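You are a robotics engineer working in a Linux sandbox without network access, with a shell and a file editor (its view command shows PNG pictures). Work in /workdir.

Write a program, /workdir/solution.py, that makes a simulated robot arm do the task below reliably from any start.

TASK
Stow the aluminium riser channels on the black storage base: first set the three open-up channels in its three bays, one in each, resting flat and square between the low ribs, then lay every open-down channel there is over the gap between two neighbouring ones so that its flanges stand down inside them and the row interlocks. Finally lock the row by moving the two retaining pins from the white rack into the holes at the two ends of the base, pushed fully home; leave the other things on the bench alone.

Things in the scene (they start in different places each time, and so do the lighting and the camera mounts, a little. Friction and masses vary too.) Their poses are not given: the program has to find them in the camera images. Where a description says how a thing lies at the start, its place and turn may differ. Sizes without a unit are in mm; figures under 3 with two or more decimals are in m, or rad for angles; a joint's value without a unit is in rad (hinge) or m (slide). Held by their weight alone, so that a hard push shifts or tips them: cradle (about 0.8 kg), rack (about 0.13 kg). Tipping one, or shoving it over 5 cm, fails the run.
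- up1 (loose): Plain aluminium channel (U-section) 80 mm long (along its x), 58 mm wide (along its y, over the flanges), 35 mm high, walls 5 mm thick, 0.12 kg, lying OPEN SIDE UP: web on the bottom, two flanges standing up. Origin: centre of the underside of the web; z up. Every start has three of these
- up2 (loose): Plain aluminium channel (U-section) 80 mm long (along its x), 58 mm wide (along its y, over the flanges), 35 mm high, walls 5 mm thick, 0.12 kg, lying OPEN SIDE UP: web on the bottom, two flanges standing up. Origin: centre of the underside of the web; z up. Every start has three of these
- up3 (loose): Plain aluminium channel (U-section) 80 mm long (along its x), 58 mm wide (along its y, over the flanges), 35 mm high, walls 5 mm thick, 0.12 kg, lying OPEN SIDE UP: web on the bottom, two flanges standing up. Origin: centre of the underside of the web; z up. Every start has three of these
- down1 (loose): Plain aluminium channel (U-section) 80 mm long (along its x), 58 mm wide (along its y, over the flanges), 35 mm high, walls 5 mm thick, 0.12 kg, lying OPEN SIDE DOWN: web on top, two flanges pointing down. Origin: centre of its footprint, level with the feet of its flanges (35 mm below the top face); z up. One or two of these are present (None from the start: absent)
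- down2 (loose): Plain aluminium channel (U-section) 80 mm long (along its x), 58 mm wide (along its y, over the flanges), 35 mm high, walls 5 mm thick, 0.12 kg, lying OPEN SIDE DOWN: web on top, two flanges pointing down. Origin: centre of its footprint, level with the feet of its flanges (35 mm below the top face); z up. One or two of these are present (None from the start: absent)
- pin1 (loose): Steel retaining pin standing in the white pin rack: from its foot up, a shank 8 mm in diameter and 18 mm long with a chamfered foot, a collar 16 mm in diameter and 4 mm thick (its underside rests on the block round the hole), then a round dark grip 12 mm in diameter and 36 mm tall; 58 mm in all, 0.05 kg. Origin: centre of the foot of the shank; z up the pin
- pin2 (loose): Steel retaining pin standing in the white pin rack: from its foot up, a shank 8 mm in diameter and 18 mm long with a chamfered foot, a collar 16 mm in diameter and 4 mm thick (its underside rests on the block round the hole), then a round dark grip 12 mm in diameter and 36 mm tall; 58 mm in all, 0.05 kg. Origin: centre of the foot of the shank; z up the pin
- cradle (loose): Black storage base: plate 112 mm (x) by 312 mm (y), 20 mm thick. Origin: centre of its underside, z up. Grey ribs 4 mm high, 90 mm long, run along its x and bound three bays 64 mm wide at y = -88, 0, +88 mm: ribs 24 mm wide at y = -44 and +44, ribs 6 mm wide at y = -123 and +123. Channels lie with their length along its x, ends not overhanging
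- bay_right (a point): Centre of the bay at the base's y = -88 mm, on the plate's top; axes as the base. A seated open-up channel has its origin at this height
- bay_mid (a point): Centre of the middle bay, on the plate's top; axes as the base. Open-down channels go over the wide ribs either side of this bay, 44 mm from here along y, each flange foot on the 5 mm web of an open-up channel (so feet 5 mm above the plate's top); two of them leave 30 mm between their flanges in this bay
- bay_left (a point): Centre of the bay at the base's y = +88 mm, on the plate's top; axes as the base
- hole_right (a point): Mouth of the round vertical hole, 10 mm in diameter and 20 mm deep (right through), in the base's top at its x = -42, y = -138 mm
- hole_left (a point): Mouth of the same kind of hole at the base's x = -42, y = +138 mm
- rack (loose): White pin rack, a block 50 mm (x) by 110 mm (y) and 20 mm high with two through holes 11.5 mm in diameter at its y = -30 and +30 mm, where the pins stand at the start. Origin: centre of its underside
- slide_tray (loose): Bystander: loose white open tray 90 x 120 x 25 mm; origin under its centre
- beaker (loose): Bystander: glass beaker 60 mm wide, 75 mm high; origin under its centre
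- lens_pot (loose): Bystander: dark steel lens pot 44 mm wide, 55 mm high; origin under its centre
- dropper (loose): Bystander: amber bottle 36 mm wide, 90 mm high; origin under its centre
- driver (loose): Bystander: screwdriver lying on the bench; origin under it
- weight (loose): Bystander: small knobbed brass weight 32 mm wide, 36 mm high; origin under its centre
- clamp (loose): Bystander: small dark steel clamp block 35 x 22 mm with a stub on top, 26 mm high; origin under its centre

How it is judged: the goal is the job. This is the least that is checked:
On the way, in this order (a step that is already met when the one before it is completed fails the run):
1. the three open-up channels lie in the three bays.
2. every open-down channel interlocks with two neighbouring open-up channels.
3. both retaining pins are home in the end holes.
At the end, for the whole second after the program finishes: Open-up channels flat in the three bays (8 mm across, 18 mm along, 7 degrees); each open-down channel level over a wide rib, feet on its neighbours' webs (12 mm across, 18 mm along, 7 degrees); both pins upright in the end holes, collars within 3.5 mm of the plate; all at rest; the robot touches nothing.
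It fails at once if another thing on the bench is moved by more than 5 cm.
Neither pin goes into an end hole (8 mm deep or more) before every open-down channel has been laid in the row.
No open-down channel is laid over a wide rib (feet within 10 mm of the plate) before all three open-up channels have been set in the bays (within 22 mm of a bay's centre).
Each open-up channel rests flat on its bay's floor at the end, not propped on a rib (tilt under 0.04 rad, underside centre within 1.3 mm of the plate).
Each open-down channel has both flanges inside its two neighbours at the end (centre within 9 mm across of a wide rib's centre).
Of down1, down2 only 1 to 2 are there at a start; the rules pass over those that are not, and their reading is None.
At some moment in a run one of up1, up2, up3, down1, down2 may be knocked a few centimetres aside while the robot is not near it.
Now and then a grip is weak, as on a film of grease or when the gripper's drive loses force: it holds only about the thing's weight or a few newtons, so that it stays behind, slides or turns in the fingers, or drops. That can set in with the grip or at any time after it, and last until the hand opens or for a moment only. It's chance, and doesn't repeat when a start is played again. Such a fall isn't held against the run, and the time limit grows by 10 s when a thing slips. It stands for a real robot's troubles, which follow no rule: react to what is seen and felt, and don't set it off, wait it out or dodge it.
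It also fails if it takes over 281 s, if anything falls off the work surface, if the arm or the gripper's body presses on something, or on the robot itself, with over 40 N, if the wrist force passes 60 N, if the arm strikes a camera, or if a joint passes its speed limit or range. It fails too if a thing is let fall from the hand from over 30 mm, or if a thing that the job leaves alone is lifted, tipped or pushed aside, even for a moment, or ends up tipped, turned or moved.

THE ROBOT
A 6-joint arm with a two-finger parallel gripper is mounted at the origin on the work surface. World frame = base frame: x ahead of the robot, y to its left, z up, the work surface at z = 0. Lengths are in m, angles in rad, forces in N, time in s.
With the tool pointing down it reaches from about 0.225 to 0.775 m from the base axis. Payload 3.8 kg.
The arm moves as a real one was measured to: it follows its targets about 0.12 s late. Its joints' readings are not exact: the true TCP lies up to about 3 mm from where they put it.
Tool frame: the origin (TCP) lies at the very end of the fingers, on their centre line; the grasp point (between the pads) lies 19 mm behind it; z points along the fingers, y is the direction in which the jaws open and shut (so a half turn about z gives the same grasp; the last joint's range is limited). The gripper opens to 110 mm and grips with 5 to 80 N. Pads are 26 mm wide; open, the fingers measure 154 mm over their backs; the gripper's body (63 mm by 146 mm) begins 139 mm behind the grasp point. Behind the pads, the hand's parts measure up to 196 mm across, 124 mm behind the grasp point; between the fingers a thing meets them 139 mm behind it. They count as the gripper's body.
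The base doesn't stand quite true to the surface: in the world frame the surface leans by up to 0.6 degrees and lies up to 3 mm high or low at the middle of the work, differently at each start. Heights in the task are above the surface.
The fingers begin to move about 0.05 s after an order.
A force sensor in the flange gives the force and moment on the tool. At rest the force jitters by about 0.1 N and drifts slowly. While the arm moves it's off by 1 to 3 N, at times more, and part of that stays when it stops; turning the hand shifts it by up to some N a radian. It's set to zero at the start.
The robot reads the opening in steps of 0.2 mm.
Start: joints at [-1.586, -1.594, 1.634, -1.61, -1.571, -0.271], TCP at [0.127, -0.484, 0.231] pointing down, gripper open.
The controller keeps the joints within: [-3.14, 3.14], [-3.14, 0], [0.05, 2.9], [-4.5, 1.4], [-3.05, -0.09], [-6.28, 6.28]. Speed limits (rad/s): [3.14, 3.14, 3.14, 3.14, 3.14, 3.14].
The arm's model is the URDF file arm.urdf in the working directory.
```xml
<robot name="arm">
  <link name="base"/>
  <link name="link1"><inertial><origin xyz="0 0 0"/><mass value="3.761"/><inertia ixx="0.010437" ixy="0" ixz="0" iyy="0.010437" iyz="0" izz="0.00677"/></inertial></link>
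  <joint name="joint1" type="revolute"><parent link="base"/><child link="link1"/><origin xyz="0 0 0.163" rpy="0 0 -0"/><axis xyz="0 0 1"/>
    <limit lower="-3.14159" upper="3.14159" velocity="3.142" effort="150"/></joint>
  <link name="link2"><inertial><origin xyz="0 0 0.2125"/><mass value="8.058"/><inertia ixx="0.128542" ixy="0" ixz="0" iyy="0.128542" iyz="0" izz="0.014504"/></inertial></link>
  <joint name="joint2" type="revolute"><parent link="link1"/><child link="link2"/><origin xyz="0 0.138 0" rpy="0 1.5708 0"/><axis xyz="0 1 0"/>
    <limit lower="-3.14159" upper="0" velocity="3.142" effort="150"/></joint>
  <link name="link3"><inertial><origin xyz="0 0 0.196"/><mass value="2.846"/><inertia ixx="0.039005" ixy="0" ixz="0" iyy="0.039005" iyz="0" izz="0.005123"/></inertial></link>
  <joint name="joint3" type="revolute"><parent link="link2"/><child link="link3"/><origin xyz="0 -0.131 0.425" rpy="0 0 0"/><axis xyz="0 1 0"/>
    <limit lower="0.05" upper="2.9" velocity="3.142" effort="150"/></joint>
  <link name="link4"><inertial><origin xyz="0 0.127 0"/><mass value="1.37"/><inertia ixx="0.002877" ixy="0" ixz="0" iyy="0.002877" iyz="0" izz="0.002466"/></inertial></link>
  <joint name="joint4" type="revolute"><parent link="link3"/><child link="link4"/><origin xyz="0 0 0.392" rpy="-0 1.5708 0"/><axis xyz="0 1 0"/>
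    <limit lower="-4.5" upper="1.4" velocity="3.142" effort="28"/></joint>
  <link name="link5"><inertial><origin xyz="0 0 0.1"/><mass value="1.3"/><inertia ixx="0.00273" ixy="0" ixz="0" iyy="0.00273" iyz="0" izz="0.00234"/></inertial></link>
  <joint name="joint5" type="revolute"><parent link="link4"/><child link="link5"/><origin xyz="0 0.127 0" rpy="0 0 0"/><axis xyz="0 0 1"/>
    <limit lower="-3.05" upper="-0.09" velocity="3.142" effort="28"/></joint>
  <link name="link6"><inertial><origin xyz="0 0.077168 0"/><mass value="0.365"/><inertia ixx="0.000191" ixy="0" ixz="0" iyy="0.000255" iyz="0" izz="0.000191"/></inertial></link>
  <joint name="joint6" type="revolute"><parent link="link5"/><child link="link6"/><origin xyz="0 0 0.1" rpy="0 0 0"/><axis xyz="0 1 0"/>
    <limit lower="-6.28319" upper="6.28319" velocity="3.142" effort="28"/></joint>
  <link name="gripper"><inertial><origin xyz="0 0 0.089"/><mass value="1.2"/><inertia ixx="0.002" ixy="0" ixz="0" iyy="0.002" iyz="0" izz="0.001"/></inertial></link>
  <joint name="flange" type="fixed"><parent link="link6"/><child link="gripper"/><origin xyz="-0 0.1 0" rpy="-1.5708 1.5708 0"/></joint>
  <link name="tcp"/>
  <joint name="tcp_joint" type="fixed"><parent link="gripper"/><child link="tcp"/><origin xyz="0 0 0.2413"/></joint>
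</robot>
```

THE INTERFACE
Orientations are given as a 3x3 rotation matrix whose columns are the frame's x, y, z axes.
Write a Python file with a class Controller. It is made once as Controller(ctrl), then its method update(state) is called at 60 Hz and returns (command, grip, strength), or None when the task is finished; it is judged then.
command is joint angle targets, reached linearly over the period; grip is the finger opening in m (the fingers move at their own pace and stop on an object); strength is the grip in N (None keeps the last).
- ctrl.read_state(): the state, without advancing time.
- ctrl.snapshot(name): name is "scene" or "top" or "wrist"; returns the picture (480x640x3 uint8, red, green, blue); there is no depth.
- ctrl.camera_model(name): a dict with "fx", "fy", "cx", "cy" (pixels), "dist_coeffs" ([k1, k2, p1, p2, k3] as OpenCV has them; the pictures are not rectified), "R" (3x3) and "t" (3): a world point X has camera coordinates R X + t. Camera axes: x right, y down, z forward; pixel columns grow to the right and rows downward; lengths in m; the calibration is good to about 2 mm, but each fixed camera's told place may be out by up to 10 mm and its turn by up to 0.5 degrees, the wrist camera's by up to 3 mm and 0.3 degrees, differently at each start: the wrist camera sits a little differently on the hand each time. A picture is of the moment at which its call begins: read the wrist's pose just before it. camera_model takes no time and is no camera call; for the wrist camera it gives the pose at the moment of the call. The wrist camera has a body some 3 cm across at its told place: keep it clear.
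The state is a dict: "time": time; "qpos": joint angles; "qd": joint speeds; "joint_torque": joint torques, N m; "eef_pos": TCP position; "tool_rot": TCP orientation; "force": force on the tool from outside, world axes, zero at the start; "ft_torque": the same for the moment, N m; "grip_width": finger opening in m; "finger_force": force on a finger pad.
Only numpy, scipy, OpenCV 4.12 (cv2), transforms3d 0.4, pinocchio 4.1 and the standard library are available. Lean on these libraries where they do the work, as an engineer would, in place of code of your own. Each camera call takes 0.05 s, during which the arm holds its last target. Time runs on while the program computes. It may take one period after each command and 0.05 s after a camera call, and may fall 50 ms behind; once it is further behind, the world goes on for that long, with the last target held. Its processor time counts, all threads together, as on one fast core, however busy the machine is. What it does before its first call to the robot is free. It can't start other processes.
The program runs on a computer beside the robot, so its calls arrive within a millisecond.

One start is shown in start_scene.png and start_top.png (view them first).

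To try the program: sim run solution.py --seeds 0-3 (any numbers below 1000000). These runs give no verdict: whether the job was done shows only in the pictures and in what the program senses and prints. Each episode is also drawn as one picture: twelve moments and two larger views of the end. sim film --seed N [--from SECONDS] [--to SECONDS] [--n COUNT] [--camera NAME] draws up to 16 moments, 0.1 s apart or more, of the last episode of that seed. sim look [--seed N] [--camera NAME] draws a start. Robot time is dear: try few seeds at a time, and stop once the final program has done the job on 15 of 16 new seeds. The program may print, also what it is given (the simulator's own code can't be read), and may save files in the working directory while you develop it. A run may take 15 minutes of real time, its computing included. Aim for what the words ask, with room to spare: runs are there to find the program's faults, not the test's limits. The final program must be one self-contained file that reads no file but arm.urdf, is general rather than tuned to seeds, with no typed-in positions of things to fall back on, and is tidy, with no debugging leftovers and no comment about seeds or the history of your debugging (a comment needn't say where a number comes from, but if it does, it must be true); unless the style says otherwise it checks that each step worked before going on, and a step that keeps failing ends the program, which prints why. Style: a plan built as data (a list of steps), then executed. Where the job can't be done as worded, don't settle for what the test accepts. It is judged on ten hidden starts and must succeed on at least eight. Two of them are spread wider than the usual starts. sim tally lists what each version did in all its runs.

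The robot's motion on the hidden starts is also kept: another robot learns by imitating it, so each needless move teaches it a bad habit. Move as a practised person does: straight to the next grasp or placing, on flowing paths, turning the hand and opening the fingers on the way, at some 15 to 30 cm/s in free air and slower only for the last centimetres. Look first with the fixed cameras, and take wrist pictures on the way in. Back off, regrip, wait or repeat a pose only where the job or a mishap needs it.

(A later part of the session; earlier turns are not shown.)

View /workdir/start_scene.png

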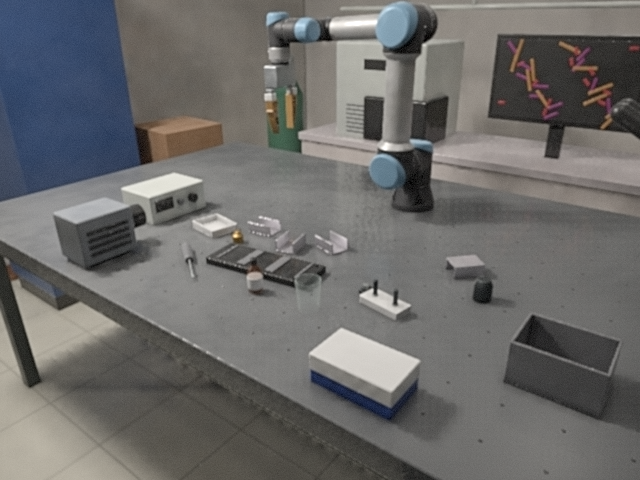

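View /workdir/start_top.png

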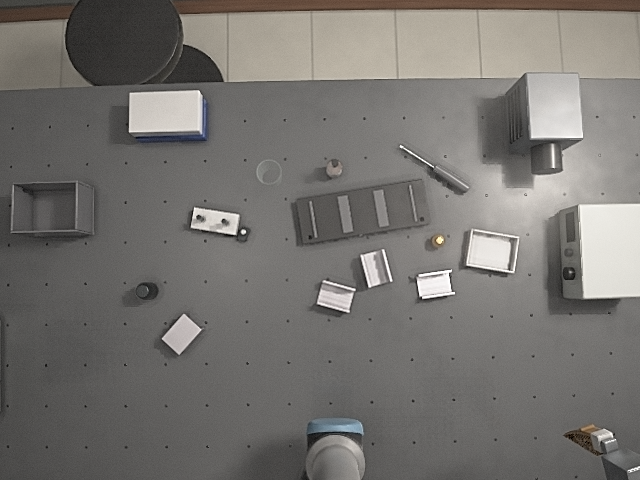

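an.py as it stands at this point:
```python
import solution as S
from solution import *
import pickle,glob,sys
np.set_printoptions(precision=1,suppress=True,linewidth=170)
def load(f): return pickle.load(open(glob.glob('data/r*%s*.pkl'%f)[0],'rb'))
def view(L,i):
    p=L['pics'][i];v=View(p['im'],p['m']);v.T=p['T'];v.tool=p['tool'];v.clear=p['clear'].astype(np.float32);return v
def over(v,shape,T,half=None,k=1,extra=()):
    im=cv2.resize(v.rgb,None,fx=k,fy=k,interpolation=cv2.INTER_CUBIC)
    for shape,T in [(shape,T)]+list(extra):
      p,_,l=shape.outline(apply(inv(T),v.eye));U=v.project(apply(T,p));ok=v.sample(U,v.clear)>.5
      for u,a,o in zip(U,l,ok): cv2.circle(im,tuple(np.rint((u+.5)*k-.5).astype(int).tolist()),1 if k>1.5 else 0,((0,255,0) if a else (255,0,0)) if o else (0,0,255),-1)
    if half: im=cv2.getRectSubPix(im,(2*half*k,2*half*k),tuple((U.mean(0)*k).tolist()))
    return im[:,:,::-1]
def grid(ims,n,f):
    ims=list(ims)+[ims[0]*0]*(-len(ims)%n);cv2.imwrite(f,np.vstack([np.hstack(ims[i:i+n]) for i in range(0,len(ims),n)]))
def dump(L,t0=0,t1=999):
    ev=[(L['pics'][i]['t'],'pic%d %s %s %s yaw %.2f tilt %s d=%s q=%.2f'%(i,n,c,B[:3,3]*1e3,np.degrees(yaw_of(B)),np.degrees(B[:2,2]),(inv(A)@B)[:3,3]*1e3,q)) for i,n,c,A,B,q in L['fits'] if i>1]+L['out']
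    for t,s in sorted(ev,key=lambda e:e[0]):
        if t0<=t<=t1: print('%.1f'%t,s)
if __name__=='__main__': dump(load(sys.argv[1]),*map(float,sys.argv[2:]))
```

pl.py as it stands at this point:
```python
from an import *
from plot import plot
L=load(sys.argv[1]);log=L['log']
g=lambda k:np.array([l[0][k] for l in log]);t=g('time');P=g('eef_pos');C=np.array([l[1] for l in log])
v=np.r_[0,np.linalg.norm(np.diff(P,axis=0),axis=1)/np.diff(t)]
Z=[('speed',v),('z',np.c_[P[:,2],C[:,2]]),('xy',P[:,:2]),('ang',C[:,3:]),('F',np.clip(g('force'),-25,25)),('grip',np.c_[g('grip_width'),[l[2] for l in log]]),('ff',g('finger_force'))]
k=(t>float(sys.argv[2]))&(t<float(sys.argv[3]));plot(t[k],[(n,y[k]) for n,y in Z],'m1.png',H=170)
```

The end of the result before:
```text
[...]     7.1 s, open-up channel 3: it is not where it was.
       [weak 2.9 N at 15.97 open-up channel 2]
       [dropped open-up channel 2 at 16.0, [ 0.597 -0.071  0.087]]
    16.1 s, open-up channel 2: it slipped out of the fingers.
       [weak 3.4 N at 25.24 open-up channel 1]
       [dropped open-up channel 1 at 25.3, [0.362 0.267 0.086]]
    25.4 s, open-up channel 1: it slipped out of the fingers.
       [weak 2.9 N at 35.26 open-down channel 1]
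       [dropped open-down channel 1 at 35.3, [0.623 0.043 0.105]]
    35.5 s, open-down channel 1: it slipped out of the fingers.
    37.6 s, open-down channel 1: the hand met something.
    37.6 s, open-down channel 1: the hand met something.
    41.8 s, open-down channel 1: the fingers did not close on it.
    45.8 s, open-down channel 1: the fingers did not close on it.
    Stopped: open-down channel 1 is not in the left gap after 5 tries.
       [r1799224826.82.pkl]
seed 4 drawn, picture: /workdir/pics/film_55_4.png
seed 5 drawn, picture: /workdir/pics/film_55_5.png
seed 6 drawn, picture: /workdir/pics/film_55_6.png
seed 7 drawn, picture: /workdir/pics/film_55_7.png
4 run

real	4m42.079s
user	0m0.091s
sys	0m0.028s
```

```bash
cd /workdir; cat > sh.py <<'E'
from an import *
# sh.py run:t0:t1 ... : wrist pictures with the best fit of each
ims=[]
for a in sys.argv[1:]:
    f,t0,t1=a.split(':');L=load(f)
    for i,p in enumerate(L['pics']):
        if float(t0)<=p['t']<=float(t1):
            F=[x for x in L['fits'] if x[0]==i and x[1]!='BASE'];v=view(L,i)
            if F:
                _,n,c,A,B,q=max(F,key=lambda x:x[5]);im=over(v,getattr(S,n),B).copy()
                cv2.putText(im,'%s %.1f #%d %s q%.2f z%.0f tilt%.0f'%(f,p['t'],i,c,q,B[2,3]*1e3,np.degrees(tilt_of(B))),(5,20),0,.6,(0,255,255),2)
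            else: im=v.rgb[:,:,::-1]
            ims.append(im[:420])
grid(ims[:15],3,'m0.png')
E
python3 sh.py 4809.91:34:44 4826.82:35:47; python3 pl.py 4809.91 33 44
```

View /workdir/m0.png

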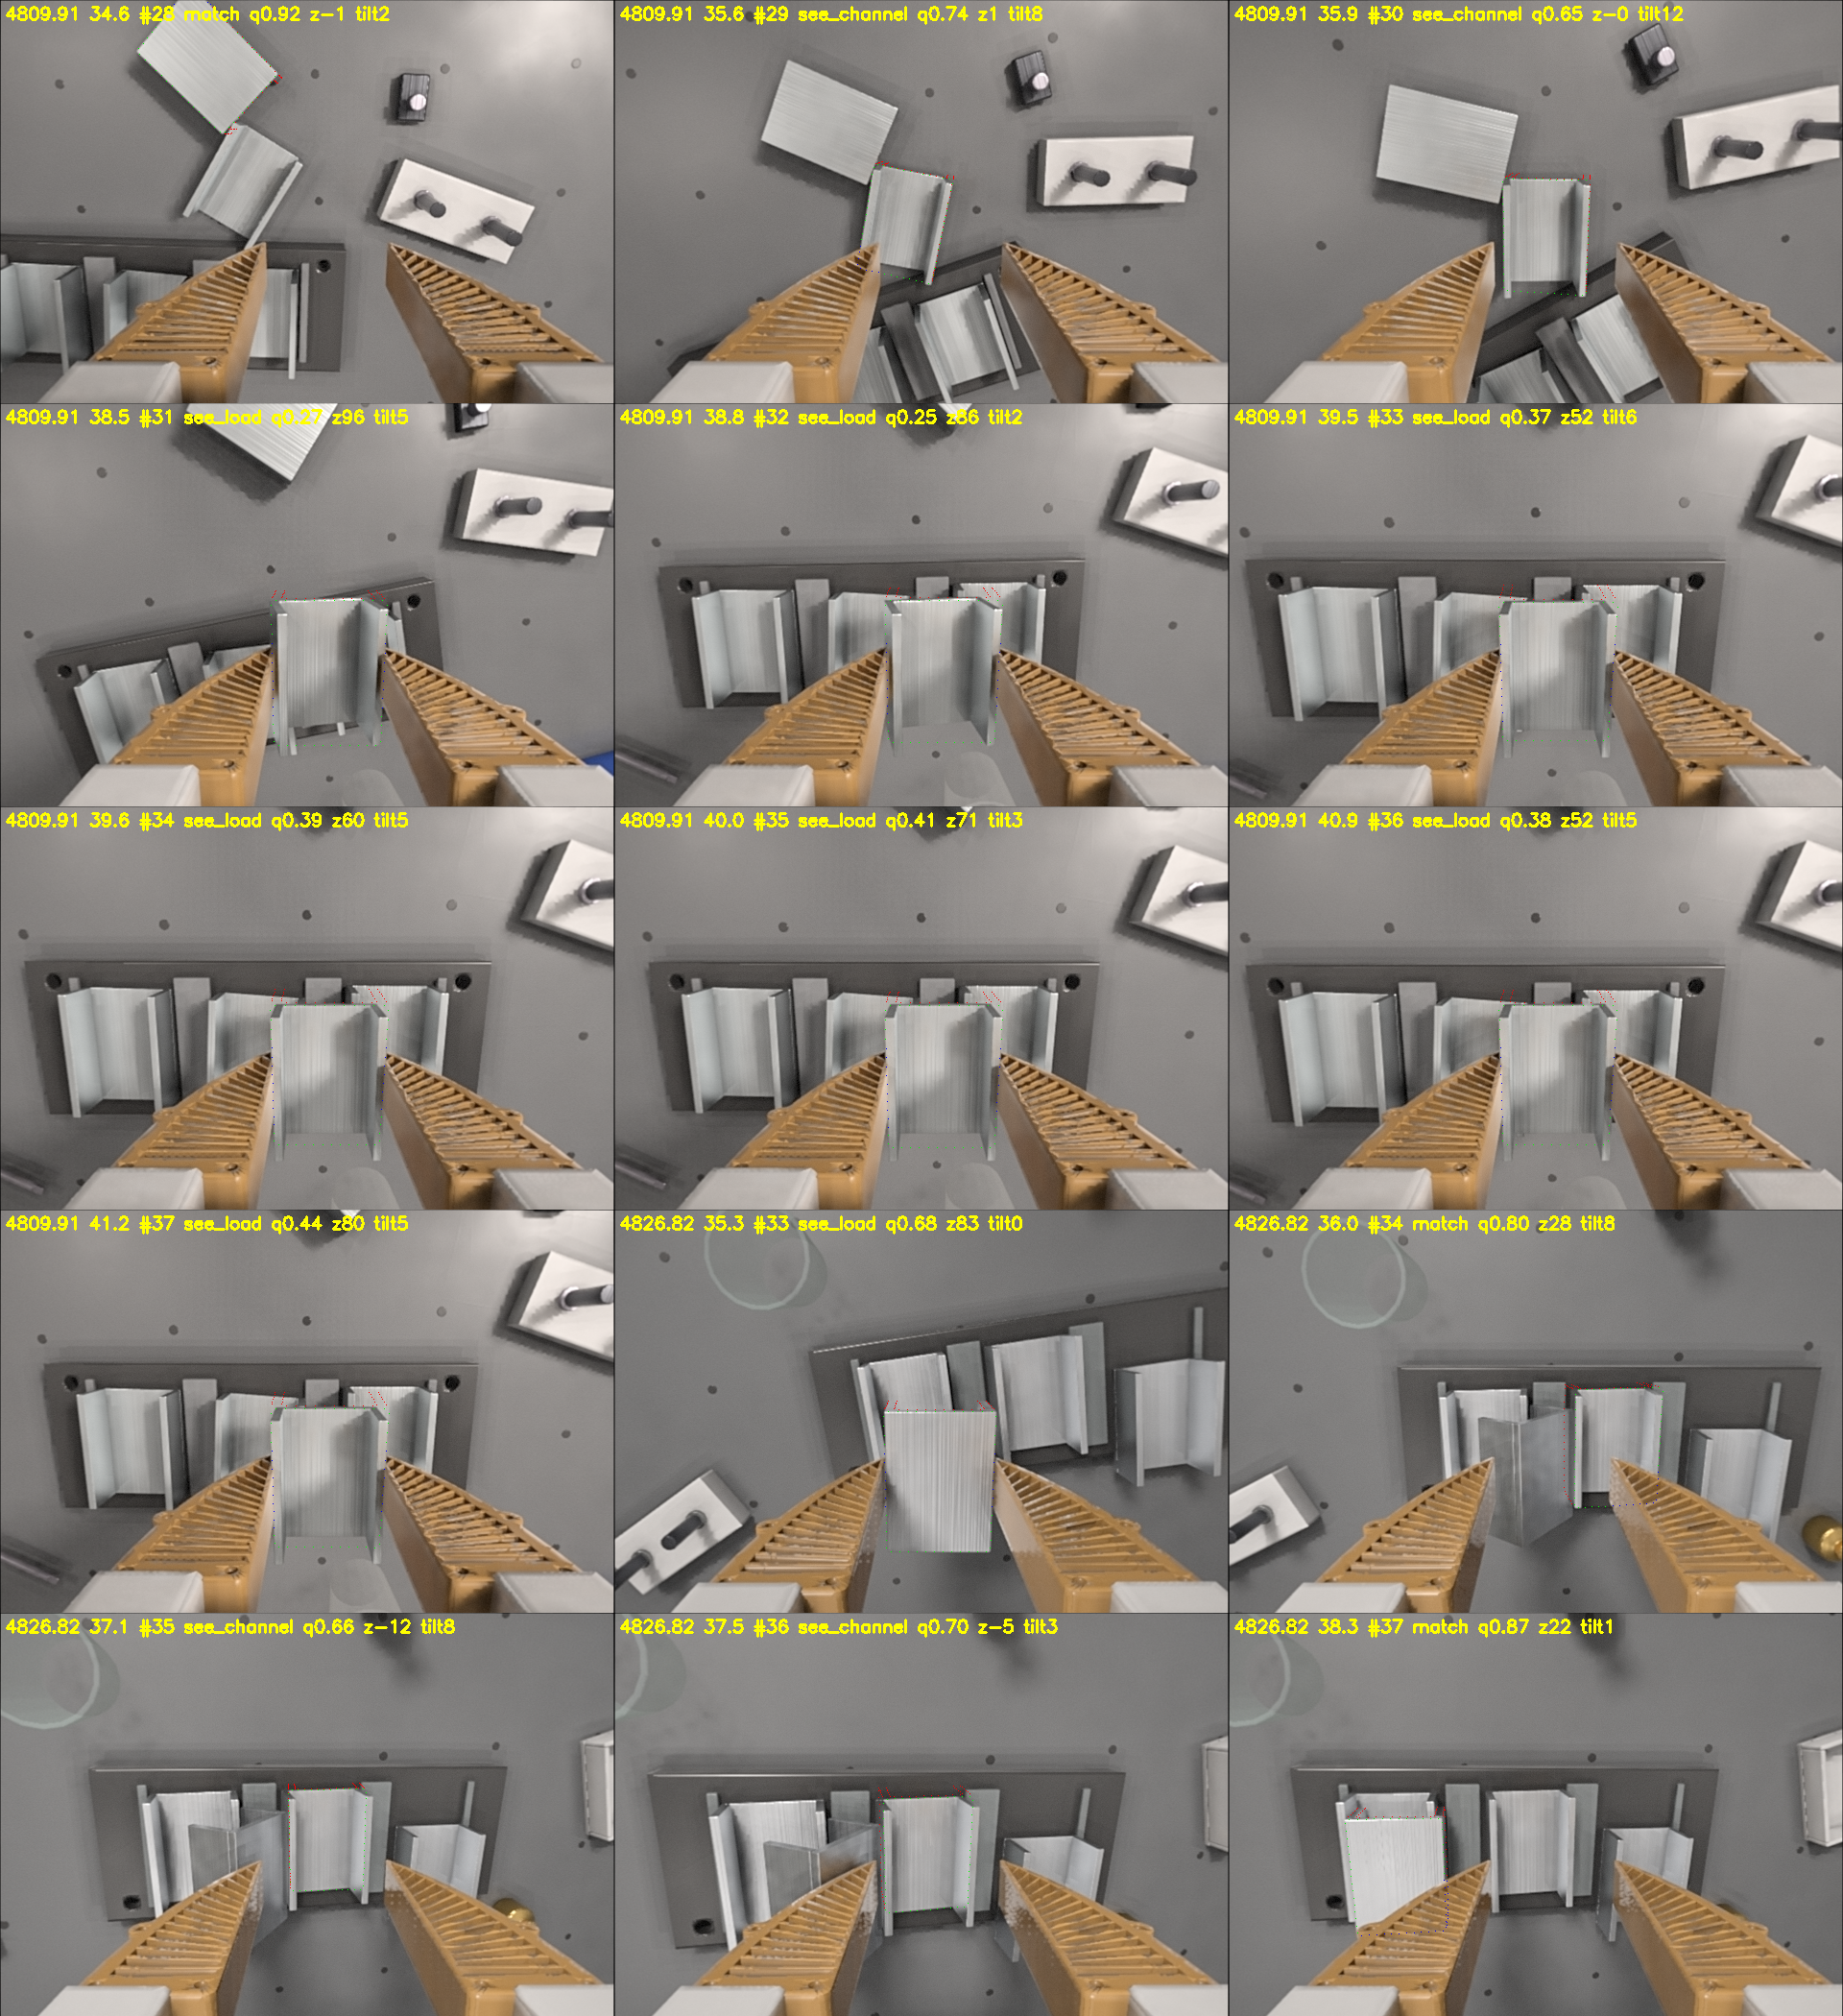

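```bash
cd /workdir; python3 sh.py 4826.82:5:27.5; cp m0.png m1.png;  python3 sh.py 4826.82:20:35.4
```

View /workdir/m1.png

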